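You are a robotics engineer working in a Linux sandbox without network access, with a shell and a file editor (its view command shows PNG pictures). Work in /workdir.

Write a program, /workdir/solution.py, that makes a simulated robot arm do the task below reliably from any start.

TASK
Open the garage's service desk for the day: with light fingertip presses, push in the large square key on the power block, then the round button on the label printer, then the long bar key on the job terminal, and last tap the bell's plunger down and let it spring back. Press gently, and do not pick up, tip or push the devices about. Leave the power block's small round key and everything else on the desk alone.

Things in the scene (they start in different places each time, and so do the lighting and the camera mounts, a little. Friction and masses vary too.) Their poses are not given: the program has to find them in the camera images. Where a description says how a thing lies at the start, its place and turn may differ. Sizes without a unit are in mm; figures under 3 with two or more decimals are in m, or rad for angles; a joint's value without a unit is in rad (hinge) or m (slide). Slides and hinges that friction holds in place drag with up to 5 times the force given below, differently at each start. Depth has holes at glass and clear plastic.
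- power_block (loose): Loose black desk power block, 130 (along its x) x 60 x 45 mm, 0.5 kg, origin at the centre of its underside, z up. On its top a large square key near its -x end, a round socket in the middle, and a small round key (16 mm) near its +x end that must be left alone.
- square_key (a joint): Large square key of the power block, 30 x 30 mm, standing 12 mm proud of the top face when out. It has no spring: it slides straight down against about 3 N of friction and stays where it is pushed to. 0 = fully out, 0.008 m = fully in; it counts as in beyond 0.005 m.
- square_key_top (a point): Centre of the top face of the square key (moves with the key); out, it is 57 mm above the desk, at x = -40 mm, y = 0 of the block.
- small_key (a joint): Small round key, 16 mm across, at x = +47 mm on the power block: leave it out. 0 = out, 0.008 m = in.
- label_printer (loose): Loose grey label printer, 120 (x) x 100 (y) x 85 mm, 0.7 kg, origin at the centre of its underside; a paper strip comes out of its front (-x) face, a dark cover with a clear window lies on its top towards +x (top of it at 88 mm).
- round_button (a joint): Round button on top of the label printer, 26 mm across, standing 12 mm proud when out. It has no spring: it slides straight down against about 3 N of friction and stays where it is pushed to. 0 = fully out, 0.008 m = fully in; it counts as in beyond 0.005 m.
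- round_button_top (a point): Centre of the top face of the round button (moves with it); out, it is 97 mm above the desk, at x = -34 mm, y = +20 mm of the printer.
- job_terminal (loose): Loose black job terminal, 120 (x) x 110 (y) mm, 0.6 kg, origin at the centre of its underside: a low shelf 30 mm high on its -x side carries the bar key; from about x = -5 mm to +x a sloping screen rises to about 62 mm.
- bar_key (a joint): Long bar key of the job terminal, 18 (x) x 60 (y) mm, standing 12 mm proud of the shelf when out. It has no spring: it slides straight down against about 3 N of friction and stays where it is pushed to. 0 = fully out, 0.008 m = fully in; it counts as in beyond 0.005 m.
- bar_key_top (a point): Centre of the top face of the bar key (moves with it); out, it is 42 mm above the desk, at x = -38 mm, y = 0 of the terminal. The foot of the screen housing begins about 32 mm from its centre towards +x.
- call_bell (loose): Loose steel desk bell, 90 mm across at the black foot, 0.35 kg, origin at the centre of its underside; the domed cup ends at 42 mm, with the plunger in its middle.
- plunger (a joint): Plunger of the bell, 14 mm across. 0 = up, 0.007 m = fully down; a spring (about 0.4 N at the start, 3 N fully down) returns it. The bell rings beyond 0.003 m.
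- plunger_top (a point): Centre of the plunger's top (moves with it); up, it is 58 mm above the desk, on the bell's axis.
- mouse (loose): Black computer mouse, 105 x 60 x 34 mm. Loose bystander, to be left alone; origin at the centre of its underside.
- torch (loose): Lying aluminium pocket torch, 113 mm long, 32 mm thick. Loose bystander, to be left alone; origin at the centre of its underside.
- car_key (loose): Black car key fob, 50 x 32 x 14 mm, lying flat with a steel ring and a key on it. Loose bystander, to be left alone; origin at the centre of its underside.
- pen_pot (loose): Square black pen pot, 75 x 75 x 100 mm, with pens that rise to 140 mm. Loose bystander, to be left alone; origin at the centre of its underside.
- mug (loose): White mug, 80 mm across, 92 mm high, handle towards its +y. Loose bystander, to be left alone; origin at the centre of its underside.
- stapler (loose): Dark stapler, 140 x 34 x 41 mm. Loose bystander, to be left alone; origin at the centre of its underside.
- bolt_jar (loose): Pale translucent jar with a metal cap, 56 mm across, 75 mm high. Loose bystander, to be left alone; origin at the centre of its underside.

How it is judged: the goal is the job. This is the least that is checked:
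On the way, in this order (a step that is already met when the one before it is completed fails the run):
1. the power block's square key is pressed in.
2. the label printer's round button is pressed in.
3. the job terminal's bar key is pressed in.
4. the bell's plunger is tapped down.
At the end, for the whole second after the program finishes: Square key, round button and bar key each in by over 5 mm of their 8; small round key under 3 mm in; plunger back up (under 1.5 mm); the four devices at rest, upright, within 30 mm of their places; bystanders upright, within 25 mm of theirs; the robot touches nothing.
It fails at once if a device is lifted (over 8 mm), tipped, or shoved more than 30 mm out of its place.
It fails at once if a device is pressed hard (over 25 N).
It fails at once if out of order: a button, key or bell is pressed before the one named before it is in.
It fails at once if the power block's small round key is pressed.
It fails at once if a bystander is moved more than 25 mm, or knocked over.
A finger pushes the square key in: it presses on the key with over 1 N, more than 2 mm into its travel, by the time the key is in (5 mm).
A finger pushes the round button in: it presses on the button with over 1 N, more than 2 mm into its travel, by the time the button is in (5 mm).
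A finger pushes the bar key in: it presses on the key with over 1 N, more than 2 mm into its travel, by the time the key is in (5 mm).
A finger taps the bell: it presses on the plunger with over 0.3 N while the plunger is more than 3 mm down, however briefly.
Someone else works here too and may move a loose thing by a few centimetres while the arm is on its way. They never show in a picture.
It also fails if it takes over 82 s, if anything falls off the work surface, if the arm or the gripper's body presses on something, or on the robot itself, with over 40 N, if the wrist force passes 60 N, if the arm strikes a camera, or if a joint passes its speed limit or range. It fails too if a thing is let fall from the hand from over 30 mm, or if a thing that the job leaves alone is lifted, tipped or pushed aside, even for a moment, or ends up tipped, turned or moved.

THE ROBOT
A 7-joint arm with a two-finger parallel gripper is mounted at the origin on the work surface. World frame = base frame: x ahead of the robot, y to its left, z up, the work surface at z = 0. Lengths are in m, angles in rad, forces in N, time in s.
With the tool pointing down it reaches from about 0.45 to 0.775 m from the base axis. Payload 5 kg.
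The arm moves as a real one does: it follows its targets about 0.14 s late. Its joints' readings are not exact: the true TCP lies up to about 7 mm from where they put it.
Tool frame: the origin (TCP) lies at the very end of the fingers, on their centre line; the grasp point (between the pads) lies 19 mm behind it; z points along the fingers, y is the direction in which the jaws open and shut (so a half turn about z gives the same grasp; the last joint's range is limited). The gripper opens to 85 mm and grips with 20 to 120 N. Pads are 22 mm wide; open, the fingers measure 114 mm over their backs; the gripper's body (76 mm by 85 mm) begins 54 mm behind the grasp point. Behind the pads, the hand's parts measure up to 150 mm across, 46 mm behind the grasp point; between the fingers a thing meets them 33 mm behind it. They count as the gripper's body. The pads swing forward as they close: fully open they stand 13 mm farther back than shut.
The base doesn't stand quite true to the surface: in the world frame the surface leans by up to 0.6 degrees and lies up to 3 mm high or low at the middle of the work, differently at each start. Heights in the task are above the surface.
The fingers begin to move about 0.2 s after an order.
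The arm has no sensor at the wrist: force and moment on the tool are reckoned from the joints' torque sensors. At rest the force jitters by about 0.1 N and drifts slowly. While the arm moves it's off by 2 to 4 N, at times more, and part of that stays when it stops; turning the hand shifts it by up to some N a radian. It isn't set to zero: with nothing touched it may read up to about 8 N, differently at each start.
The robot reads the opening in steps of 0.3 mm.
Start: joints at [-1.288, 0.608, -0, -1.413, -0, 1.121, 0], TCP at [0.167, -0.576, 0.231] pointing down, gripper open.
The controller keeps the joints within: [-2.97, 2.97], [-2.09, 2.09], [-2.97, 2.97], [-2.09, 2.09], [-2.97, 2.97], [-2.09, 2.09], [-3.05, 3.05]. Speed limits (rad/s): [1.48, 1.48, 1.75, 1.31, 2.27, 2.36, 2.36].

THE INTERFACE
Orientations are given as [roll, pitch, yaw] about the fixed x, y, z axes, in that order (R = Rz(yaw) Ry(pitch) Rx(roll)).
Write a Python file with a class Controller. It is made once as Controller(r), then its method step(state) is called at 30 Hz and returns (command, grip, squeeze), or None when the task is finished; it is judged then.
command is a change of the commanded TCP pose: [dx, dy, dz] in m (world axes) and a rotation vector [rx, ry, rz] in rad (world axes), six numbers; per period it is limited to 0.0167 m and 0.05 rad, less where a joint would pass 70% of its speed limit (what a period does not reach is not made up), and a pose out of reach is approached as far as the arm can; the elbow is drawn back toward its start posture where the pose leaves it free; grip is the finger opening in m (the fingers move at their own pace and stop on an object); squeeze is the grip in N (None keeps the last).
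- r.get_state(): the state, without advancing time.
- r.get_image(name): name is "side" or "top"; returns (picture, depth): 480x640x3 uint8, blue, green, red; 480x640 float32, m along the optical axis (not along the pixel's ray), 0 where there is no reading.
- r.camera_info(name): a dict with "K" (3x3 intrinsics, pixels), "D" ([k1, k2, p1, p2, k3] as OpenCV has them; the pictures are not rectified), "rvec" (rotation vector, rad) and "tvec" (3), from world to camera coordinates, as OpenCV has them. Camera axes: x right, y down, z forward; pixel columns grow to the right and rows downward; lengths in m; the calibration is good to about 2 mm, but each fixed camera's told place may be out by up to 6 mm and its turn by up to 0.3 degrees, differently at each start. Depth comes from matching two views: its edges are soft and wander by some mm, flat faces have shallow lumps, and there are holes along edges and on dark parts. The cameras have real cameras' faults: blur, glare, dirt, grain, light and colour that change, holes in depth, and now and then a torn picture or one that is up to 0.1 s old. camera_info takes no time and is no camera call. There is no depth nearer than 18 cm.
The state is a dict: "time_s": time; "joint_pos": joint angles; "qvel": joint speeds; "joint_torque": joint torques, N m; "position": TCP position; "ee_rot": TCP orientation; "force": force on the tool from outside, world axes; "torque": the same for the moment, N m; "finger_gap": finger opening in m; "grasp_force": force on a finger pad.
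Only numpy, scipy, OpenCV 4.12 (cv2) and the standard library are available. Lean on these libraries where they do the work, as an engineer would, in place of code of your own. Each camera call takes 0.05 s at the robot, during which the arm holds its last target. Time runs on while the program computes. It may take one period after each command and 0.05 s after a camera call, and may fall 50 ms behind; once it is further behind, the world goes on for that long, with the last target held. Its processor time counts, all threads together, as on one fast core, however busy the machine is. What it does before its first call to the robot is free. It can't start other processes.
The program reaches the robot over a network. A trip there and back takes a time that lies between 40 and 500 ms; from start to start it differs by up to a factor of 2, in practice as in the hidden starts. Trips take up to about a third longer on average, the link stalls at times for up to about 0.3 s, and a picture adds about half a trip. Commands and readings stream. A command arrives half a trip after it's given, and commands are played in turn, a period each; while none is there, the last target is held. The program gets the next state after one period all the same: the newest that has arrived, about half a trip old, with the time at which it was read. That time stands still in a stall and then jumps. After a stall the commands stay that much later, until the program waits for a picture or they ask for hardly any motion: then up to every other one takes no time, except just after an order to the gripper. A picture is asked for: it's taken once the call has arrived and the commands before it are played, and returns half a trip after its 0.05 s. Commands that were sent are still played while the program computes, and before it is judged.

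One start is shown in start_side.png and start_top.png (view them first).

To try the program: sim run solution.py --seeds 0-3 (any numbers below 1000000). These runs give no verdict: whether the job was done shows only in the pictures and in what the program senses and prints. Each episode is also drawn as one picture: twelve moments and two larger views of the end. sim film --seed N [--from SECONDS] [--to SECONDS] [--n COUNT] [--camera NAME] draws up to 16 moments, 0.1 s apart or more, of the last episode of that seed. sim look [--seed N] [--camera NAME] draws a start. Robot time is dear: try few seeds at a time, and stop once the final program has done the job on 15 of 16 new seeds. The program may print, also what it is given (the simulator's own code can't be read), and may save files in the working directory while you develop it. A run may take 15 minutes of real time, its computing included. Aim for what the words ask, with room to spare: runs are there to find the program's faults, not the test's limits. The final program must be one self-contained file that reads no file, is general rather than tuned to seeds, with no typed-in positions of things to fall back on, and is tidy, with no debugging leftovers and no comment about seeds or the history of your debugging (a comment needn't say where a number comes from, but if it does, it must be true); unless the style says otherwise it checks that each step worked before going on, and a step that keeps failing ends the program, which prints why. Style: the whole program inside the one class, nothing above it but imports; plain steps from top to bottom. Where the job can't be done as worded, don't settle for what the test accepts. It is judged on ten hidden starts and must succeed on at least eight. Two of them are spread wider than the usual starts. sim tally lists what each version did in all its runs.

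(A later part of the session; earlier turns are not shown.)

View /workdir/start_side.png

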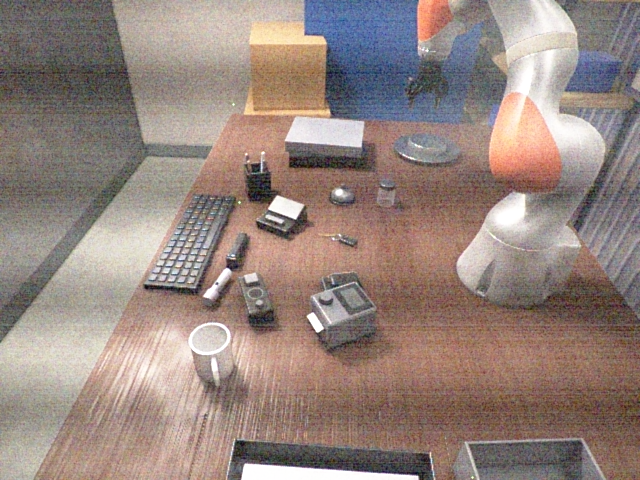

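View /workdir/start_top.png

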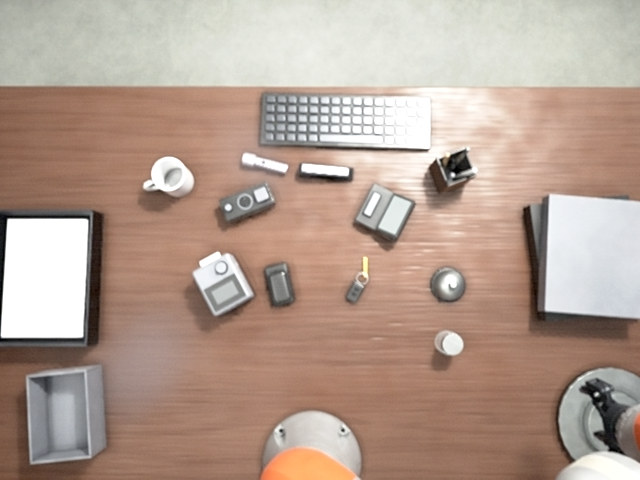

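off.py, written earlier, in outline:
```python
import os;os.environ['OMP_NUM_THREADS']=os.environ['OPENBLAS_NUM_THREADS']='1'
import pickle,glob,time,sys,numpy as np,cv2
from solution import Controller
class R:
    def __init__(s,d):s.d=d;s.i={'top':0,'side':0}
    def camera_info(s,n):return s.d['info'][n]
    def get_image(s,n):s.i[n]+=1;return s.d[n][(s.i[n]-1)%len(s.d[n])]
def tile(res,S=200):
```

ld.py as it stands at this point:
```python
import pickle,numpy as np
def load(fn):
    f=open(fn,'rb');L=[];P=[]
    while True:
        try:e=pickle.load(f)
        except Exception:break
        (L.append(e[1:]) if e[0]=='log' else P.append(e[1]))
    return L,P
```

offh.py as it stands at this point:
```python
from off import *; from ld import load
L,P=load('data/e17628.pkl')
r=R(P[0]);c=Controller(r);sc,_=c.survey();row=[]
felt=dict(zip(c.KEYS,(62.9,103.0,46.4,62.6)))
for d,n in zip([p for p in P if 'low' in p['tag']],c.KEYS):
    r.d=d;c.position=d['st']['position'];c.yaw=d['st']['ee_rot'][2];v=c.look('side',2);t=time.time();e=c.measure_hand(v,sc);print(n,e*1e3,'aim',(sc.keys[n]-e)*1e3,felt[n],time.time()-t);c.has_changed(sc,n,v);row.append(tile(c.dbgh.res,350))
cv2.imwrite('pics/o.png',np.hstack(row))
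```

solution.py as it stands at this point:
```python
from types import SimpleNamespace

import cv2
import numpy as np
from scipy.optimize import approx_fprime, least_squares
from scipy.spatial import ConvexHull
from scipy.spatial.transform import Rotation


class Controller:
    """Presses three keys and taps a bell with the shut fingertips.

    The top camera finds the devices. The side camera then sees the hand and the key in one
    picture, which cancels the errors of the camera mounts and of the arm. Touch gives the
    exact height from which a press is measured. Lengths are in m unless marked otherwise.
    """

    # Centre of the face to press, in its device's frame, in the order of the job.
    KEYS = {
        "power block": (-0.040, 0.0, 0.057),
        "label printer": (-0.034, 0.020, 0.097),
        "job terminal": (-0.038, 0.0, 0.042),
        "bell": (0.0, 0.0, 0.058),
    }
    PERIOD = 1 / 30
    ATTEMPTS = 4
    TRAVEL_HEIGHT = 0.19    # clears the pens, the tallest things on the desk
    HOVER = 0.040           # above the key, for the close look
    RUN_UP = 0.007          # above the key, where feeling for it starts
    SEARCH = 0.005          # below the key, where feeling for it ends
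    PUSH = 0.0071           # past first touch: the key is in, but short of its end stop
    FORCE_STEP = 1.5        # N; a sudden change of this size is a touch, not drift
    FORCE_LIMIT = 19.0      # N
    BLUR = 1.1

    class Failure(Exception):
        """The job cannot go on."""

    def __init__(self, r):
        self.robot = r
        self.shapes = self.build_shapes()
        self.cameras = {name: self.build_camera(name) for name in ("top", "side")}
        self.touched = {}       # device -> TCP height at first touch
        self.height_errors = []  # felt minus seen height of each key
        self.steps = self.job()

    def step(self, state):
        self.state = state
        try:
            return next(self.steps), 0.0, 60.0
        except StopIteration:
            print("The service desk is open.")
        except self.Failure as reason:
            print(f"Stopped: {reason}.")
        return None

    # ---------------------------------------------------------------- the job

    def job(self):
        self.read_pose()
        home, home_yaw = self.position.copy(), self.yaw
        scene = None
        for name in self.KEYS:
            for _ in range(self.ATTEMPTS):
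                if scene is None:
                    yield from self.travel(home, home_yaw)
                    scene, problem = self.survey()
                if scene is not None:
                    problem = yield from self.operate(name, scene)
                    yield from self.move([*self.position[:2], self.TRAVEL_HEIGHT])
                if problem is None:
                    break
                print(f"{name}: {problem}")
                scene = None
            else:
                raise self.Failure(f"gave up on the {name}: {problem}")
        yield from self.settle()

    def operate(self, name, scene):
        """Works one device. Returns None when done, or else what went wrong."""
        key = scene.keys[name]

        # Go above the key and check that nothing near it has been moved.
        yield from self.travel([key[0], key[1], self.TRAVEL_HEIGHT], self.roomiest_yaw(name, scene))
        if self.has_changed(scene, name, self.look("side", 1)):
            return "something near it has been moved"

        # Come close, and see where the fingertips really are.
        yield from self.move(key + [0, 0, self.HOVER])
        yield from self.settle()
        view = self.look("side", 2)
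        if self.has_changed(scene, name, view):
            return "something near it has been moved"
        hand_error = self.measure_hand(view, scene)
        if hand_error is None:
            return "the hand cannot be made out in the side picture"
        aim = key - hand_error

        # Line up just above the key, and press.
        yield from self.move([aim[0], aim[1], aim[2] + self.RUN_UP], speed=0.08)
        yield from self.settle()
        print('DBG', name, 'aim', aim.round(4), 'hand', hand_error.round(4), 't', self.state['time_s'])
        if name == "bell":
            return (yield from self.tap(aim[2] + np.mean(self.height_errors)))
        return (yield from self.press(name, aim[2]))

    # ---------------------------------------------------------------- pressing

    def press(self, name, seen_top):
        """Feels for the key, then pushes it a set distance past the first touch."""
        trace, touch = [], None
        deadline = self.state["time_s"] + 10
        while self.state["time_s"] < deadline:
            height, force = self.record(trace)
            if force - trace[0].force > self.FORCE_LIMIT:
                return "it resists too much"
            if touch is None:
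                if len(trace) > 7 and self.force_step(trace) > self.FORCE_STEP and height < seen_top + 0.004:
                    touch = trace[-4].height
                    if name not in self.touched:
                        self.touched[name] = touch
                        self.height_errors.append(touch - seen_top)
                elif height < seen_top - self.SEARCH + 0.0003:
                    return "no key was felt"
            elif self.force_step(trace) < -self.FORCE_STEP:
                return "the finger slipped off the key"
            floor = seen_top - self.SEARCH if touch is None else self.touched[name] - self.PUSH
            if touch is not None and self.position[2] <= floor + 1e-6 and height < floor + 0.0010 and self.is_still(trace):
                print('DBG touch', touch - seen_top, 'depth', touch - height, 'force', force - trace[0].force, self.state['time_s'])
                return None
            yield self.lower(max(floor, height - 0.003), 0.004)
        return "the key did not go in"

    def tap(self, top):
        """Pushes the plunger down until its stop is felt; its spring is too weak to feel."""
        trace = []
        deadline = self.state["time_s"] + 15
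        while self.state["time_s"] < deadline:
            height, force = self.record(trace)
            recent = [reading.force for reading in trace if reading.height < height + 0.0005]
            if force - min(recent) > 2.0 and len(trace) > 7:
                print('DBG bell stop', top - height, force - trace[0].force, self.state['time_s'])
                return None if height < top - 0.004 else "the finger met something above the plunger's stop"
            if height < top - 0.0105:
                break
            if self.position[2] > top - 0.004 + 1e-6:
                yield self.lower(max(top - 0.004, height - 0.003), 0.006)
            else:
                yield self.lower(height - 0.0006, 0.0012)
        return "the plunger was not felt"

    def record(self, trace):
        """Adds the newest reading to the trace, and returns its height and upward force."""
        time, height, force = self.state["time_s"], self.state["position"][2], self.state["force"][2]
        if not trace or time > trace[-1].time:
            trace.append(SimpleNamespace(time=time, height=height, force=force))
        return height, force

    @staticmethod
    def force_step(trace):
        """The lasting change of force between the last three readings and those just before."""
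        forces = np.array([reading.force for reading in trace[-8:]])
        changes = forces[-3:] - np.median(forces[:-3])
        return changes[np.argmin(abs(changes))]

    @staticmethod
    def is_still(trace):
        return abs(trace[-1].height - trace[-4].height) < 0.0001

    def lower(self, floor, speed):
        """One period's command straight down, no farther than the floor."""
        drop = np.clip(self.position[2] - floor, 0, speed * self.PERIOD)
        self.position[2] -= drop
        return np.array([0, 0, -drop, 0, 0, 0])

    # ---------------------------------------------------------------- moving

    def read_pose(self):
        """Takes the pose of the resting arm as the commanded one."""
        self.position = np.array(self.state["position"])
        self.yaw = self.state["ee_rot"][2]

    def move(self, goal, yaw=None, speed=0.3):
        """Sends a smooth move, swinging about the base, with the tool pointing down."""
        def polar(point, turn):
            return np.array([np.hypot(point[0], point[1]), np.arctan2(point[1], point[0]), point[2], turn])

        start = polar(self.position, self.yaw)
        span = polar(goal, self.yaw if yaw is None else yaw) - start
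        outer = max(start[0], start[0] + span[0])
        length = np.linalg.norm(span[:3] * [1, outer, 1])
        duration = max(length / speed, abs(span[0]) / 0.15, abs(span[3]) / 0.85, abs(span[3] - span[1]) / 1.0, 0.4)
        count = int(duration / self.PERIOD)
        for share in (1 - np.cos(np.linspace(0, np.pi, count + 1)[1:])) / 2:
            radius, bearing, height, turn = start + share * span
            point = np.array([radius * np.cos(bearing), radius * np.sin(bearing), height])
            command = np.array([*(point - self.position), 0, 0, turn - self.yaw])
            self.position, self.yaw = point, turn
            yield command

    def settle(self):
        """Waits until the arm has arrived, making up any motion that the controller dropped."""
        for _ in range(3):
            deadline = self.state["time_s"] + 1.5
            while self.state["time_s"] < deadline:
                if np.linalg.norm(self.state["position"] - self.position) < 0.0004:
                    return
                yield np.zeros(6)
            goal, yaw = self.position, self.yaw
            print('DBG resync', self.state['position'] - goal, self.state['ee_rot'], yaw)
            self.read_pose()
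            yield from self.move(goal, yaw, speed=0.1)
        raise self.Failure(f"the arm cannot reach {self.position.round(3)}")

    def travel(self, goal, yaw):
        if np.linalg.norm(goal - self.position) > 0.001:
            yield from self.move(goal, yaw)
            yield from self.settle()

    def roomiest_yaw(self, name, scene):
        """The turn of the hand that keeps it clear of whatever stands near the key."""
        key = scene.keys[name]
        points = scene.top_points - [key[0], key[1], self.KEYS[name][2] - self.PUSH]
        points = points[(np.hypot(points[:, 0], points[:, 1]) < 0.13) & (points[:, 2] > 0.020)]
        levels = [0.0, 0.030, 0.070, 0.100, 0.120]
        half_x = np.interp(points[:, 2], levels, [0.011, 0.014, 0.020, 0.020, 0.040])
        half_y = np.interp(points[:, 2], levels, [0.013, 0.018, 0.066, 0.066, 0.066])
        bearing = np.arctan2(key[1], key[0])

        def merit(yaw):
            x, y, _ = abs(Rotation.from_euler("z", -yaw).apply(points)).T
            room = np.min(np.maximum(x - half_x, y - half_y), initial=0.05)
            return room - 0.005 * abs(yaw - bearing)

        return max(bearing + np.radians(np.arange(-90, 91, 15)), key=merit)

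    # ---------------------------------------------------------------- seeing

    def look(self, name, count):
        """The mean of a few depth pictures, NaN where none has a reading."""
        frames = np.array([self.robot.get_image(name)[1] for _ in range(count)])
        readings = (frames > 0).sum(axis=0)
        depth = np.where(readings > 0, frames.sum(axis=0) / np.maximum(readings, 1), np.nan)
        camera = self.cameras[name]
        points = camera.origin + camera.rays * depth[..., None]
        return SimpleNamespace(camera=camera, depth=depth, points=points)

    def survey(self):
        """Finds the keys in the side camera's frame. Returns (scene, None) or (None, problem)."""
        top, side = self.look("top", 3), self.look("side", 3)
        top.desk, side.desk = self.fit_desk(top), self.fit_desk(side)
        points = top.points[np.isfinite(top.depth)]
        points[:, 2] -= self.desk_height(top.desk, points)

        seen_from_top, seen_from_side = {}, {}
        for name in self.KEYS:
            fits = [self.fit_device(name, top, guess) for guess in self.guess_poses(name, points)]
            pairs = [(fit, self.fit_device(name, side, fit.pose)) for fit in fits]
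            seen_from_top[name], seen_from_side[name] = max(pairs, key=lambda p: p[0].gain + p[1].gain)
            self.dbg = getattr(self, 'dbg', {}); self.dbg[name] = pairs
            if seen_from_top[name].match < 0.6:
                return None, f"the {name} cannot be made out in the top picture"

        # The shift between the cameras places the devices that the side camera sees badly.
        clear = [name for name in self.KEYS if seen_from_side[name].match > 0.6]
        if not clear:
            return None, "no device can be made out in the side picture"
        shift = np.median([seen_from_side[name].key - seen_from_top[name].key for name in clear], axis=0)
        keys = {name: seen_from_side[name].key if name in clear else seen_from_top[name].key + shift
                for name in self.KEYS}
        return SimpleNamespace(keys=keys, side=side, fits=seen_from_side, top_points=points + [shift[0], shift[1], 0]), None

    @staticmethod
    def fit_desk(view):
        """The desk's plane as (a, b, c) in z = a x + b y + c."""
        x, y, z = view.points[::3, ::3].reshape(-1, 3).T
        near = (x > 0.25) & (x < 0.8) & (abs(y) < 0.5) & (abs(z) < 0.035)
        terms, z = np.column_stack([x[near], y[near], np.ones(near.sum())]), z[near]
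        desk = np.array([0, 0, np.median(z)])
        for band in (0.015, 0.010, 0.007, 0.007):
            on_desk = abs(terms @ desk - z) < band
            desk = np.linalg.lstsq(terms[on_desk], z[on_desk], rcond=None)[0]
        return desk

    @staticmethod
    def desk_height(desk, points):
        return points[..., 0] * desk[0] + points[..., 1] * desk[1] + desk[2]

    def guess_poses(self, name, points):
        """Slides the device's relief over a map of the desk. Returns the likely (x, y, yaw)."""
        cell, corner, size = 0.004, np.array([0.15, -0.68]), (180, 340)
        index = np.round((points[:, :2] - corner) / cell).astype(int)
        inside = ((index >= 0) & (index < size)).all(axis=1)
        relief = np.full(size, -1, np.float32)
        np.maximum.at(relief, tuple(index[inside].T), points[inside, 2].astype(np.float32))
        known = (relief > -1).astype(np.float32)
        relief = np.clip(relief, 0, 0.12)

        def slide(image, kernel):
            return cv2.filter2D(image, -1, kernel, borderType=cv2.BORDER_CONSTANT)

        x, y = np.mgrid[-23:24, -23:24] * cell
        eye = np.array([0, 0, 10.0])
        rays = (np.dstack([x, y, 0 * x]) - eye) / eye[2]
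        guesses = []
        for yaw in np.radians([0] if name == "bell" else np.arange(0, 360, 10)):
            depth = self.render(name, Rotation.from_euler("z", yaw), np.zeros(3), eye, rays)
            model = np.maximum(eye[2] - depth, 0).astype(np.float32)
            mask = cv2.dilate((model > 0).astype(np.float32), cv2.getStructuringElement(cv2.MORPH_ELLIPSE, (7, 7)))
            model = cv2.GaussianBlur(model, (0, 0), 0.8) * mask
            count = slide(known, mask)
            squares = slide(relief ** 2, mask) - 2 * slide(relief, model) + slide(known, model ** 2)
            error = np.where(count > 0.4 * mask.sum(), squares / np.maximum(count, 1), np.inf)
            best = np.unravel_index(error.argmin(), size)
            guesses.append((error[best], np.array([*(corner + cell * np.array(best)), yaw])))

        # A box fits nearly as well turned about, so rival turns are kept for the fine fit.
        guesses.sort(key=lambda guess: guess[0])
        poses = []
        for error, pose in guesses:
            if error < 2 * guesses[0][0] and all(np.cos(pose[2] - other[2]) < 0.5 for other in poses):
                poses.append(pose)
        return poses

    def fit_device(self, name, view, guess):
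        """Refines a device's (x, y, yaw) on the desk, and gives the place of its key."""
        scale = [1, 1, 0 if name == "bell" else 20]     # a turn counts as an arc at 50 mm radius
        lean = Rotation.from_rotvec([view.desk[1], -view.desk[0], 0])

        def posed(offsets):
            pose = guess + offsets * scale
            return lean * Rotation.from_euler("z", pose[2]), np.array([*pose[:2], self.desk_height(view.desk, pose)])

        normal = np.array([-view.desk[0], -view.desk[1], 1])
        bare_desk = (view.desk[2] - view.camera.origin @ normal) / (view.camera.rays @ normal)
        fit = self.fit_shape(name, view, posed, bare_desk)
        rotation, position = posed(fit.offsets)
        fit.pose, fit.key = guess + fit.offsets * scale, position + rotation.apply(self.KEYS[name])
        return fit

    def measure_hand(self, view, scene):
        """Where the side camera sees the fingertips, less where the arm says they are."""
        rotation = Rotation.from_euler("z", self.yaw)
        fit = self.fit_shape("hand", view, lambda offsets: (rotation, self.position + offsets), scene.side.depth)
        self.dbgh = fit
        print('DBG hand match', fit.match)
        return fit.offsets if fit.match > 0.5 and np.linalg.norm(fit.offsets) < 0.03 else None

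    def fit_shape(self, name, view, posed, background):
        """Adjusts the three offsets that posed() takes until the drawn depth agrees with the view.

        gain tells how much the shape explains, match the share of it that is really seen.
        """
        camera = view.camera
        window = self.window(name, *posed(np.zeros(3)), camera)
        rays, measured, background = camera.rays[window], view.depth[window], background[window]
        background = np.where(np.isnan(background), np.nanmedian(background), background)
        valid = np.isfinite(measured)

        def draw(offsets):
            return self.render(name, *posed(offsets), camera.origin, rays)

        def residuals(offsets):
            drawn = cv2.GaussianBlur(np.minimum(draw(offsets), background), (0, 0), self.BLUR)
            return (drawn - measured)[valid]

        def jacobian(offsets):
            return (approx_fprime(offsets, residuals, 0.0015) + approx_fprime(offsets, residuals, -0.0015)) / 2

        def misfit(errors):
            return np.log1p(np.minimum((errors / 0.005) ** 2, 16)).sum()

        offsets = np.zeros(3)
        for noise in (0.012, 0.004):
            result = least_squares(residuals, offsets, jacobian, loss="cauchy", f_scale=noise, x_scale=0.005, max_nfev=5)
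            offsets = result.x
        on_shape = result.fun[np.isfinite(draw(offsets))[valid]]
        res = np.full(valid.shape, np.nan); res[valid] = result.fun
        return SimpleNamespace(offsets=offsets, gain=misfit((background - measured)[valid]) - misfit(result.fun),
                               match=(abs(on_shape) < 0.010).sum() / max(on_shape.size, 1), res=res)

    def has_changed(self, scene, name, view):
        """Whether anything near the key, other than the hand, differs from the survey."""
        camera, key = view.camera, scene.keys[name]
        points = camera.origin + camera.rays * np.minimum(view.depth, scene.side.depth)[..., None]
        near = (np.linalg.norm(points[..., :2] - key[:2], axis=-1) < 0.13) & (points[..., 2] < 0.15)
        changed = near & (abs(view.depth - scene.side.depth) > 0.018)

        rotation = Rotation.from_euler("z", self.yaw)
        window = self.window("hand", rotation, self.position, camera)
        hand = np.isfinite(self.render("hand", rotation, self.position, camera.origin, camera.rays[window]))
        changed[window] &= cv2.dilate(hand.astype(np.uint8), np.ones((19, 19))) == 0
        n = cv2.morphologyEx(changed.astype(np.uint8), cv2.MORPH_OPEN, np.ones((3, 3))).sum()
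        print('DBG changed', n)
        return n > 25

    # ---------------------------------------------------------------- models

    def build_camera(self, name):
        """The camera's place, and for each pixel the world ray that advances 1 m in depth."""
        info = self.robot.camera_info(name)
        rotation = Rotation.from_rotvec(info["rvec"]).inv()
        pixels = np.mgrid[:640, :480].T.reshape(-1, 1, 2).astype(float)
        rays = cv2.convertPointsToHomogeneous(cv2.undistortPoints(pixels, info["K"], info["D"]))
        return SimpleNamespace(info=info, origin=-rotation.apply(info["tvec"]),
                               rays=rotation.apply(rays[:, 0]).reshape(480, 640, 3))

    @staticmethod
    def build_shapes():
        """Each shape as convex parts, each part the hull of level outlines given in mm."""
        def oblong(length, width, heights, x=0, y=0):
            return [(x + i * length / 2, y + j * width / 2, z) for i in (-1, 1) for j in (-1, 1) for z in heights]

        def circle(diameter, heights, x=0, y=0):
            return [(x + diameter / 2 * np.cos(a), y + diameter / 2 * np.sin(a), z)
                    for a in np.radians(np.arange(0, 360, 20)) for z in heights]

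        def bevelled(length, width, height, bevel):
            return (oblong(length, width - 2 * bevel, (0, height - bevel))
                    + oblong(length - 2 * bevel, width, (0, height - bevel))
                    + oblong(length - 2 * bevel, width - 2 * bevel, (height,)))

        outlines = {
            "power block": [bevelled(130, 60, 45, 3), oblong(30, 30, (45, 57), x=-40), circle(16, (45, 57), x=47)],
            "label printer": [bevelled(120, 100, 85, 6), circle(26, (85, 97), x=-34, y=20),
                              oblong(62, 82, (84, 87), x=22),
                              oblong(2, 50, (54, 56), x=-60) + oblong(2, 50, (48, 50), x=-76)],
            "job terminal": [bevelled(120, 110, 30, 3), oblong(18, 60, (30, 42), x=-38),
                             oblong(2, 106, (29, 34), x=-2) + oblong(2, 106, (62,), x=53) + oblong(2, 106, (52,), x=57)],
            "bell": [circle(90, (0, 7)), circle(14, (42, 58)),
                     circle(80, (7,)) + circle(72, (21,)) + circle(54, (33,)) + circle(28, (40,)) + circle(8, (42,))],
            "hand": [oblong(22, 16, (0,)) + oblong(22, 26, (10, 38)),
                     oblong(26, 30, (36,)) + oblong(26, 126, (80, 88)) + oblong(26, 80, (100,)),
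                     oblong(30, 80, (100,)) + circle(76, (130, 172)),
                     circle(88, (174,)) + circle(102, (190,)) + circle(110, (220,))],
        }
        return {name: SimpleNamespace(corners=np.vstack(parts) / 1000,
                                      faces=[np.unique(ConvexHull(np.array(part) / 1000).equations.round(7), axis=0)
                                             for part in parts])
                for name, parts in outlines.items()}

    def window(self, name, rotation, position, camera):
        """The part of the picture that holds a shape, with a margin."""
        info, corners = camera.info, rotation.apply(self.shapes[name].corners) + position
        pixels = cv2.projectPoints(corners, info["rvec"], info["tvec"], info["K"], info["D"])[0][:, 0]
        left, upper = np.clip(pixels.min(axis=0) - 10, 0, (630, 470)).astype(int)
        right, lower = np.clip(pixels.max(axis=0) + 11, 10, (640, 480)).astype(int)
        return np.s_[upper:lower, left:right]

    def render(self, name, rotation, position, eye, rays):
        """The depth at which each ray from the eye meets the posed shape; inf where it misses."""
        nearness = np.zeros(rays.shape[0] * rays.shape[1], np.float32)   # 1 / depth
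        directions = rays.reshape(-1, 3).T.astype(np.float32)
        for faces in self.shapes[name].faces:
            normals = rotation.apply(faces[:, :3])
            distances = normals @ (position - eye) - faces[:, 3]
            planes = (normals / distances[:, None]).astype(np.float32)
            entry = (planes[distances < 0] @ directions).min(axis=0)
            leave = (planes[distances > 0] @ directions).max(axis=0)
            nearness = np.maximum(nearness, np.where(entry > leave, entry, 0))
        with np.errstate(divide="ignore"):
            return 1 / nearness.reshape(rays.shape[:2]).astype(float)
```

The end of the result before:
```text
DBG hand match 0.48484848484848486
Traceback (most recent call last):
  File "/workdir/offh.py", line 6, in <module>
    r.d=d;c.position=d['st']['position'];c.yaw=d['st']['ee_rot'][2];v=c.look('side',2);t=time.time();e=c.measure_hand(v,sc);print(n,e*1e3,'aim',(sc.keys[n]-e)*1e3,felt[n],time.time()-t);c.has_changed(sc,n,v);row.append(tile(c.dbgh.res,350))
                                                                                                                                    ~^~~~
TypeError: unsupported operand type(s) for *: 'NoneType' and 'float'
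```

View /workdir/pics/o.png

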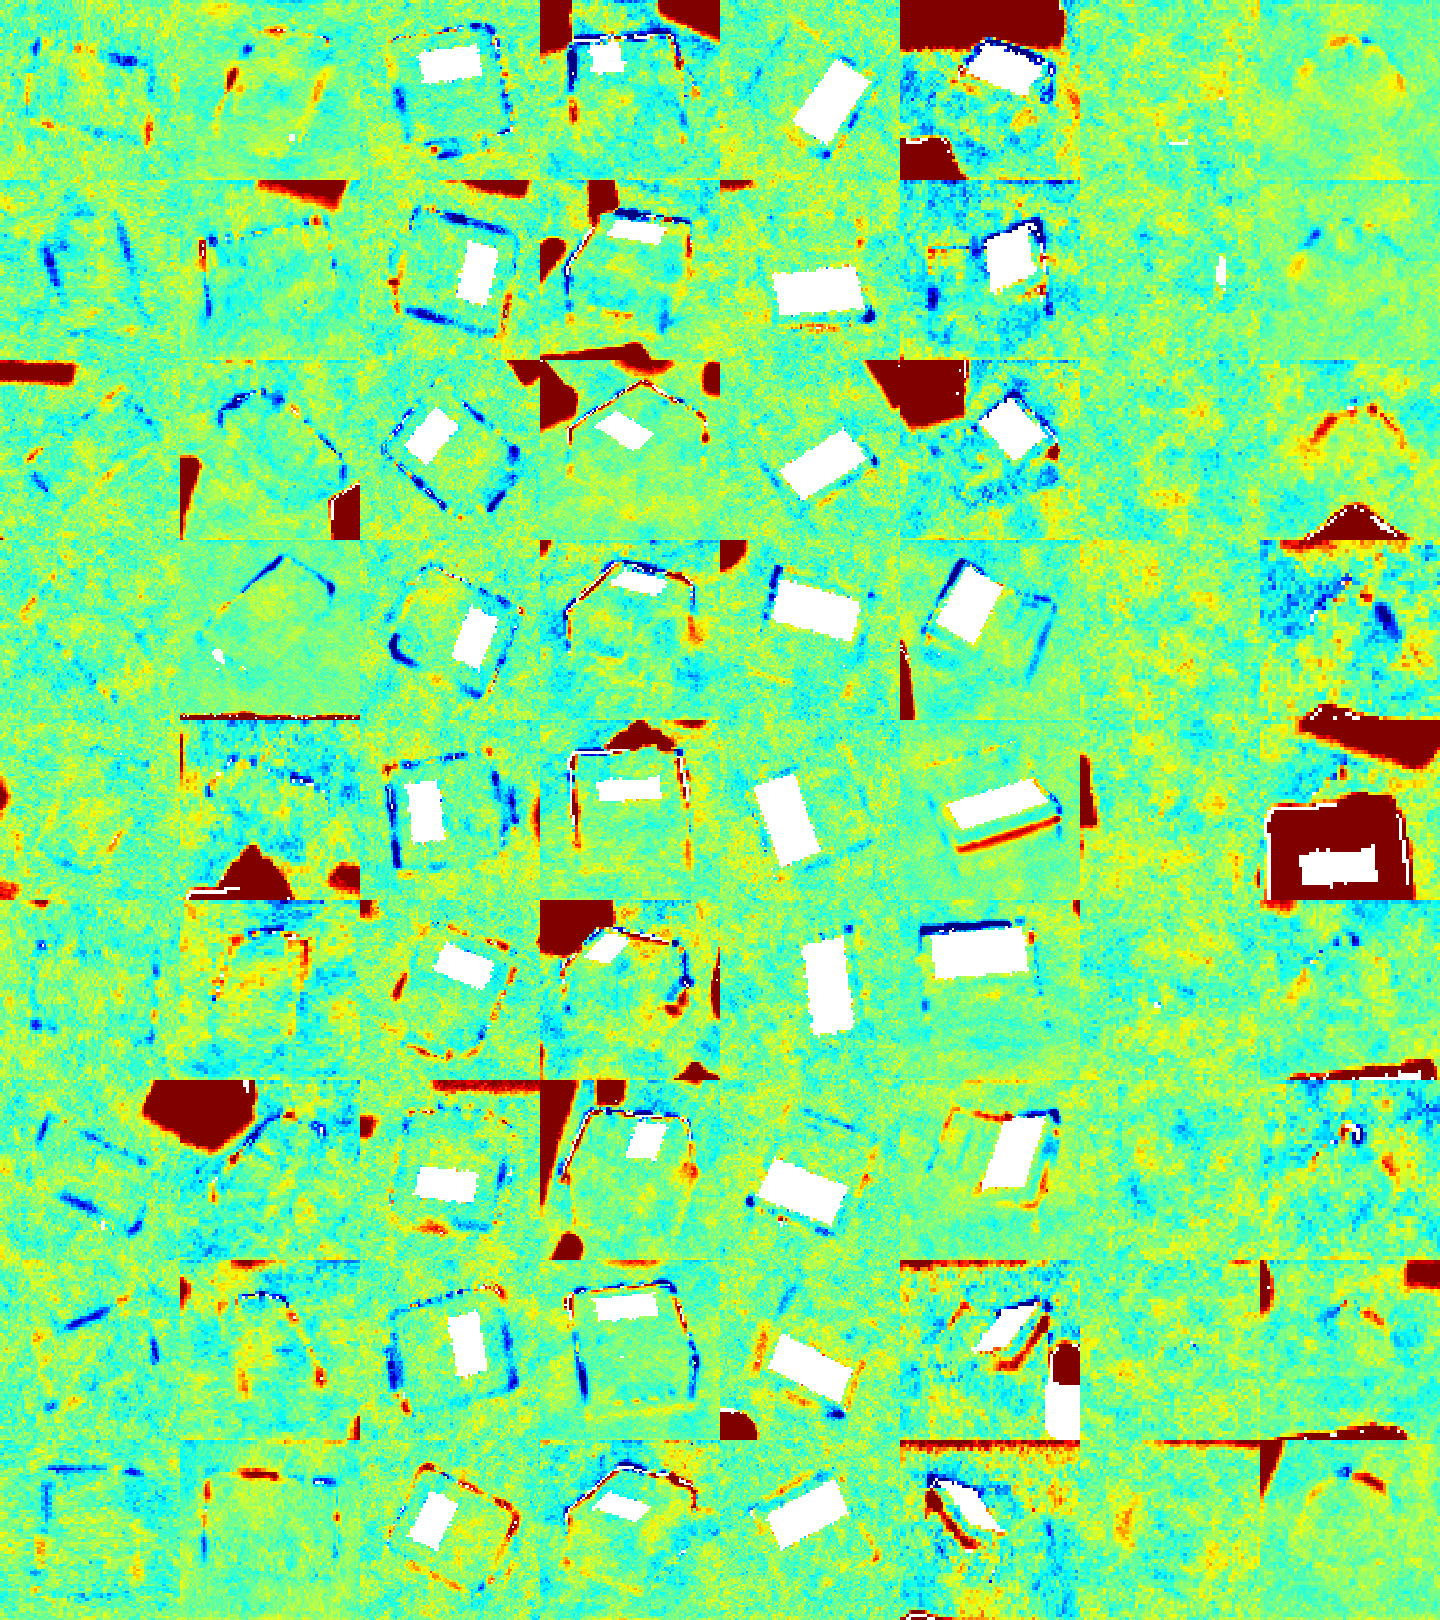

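```bash
cd /workdir; python3 - <<'E'
s=open('solution.py').read()
s=s.replace("oblong(2, 106, (29, 34), x=-2) + oblong(2, 106, (62,), x=53) + oblong(2, 106, (52,), x=57)]","oblong(60, 104, (30, 33), x=26) + oblong(4, 104, (61,), x=52)]")
open('solution.py','w').write(s)
E
python3 off.py | tail -5; sed -i 's/e=c.measure_hand(v,sc);/c.measure_hand(v,sc);e=c.dbgh.offsets;/; s/res,350/res\/2,350/' offh.py; python3 offh.py
```

View /workdir/pics/o.png

```text
 [ 0.2 -0.6  0.1]] [[1.3 0.8 0.7]
 [1.  1.1 0.5]
 [1.4 1.2 0.9]
 [1.2 1.3 0.8]]
[3588.2 3487.6 5127.  5349.7 3987.6 3230.8 2043.4 1512. ]
DBG hand match 0.48484848484848486
power block [-3.3  7.  20. ] aim [678.8  55.5  34.7] 62.9 0.048143625259399414
DBG changed 0
DBG hand match 0.5767595654227681
label printer [-2.3  2.2  3.4] aim [477.4 193.9  93.2] 103.0 0.053505897521972656
DBG changed 0
DBG hand match 0.4912774338773213
job terminal [-1.   6.9 16.7] aim [ 622.8 -230.3   21. ] 46.4 0.03198695182800293
DBG changed 0
DBG hand match 0.6005596362364463
bell [-0.8  3.6  3.6] aim [512.9 -10.3  52.3] 62.6 0.0363616943359375
DBG changed 0
```

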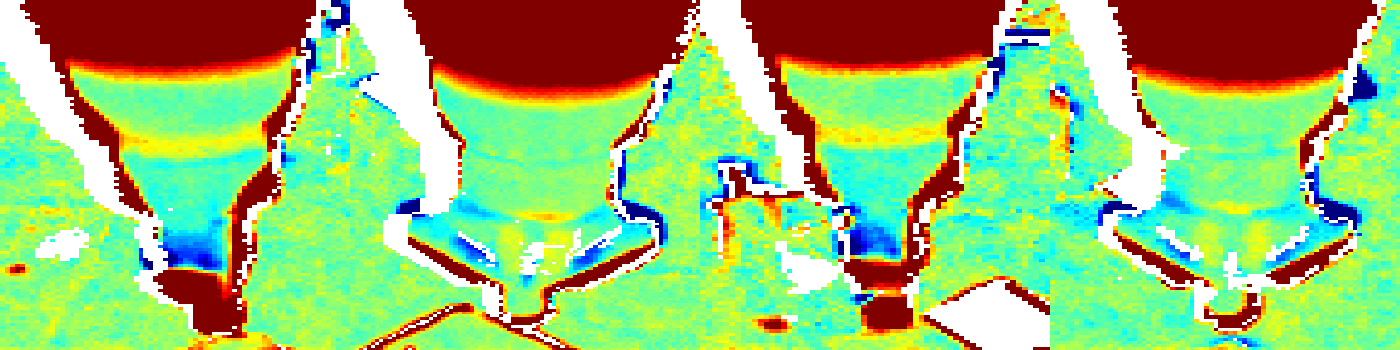

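```bash
cd /workdir; python3 - <<'E'
s=open('solution.py').read()
a=s.index('    def measure_hand');b=s.index('    def fit_shape')
s=s[:a]+'''    def measure_hand(self, view):
        """Where the side camera sees the fingertips, less where the arm says they are."""
        rotation = Rotation.from_euler("z", self.yaw)
        points = rotation.inv().apply(view.points[np.isfinite(view.depth)] - self.position)
        points = points[(abs(points[:, :2]) < 0.09).all(axis=1) & (points[:, 2] > -0.02) & (points[:, 2] < 0.22)]

        def distances(offset, points):
            return np.min([((points - offset) @ faces[:, :3].T + faces[:, 3]).max(axis=1)
                           for faces in self.shapes["hand"].faces], axis=0)

        offset = np.zeros(3)
        for reach, noise in ((0.025, 0.006), (0.010, 0.002)):
            near = points[(distances(offset, points) < reach) & (points[:, 2] - offset[2] < 0.2)]
            if len(near) < 300:
                return None
            result = least_squares(distances, offset, args=(near,), loss="cauchy", f_scale=noise, x_scale=0.005, max_nfev=15)
            offset = result.x
        self.dbgh = (near - offset, result.fun)
        print('DBG hand match', np.mean(abs(result.fun) < 0.004), len(near))
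        if np.mean(abs(result.fun) < 0.004) < 0.6 or np.linalg.norm(offset) > 0.03:
            return None
        return rotation.apply(offset)

'''+s[b:]
s=s.replace("self.measure_hand(view, scene)","self.measure_hand(view)")
open('solution.py','w').write(s)
E
cat > offh.py <<'E'
from off import *; from ld import load
def draw(H):
    im=np.full((750,1500,3),255,np.uint8)
    for k,(Q,f) in enumerate(H):
        col=cv2.applyColorMap(np.clip(f/.008*128+128,0,255).astype(np.uint8)[:,None],cv2.COLORMAP_JET)[:,0]
        for q,cc in zip(Q*1000,col.tolist()):
            for x,y in((250+3*q[0],680-3*q[2]),(750+3*q[1],680-3*q[2]),(1200+3*np.hypot(*q[:2]),680-3*q[2])):cv2.circle(im,(int(x),int(y)),1,cc,-1)
    for z in range(-20,220,20):cv2.line(im,(0,680-3*z),(1500,680-3*z),(200,200,200));cv2.putText(im,str(z),(0,680-3*z),0,.4,0)
    for c in(250,750,1200):
        for x in range(-60,61,20):cv2.line(im,(c+3*x,0),(c+3*x,900),(200,200,200) if x else 0)
    cv2.imwrite('pics/o.png',im)
if __name__=='__main__':
  L,P=load('data/e17628.pkl')
  r=R(P[0]);c=Controller(r);sc,_=c.survey();H=[]
  felt=dict(zip(c.KEYS,(62.9,103.0,46.4,62.6)))
  for d,n in zip([p for p in P if 'low' in p['tag']],c.KEYS):
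    r.d=d;c.position=d['st']['position'];c.yaw=d['st']['ee_rot'][2];v=c.look('side',2);t=time.time();e=c.measure_hand(v);print(n,e*1e3,'aim',(sc.keys[n]-e)*1e3,felt[n],time.time()-t);H.append(c.dbgh)
  draw(H)
E
python3 offh.py
```

View /workdir/pics/o.png

```text
DBG hand match 0.882876204595997 1349
power block [-1.7  3.4 -2.7] aim [677.2  59.1  57.5] 62.9 0.0643320083618164
DBG hand match 0.8279088689991864 2458
label printer [-3.8  1.8  2.6] aim [478.9 194.4  94.1] 103.0 0.10271024703979492
DBG hand match 0.8498920086393088 926
job terminal [-1.1  3.  -4.3] aim [ 622.9 -226.5   42. ] 46.4 0.03873324394226074
DBG hand match 0.7985159817351598 1752
bell [-2.   2.5  3.1] aim [514.1  -9.3  52.8] 62.6 0.07626461982727051
```

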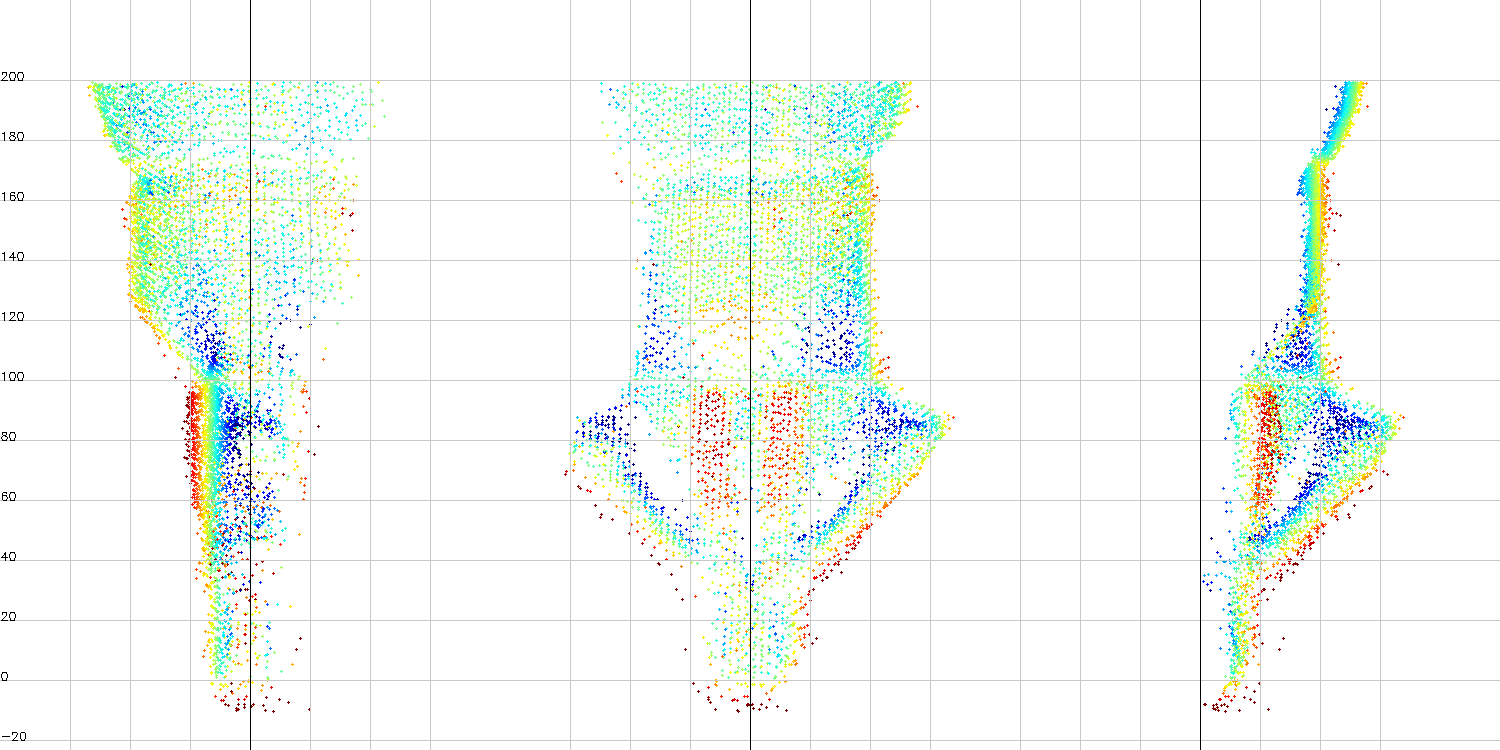

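```bash
cd /workdir; cat > cal0.py <<'E'
from offh import *
from scipy.spatial.transform import Rotation as Ro
L,P=load('data/e17628.pkl')
r=R(P[0]);c=Controller(r);sc,_=c.survey();H=[]
felt=dict(zip(c.KEYS,(62.9,103.0,46.4,62.6)))
im=np.full((1250,1500,3),255,np.uint8)
for d,n in zip([p for p in P if 'low' in p['tag']],c.KEYS):
    r.d=d;c.position=d['st']['position'];c.yaw=d['st']['ee_rot'][2];v=c.look('side',2);e=c.measure_hand(v);e[2]=sc.keys[n][2]-felt[n]/1e3;print(e*1e3)
    Q=Ro.from_euler('z',-c.yaw).apply(v.points[np.isfinite(v.depth)]-c.position-e)*1e3;Q=Q[(abs(Q[:,:2]).max(1)<80)&(Q[:,2]>-15)&(Q[:,2]<225)]
    col=(0,0,255) if abs(c.yaw)<.1 else (255,0,0)
    for q in Q:
        for x in(50+5*abs(q[0]),550+5*abs(q[1]),1050+5*np.hypot(*q[:2])):cv2.circle(im,(int(x),int(1150-5*q[2])),1,col,-1)
for z in range(-10,230,10):cv2.line(im,(0,1150-5*z),(1500,1150-5*z),(200,200,200));cv2.putText(im,str(z),(0,1150-5*z),0,.4,0)
for c in(50,550,1050):
    for x in range(0,71,10):cv2.line(im,(c+5*x,0),(c+5*x,1250),(200,200,200) if x else 0)
cv2.imwrite('pics/o.png',im)
E
python3 cal0.py
```

View /workdir/pics/o.png

```text
DBG hand match 0.882876204595997 1349
[-1.7  3.4 -8.1]
DBG hand match 0.8279088689991864 2458
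[-3.8  1.8 -6.4]
DBG hand match 0.8498920086393088 926
[-1.1  3.  -8.6]
DBG hand match 0.7985159817351598 1752
[-2.   2.5 -6.7]
```

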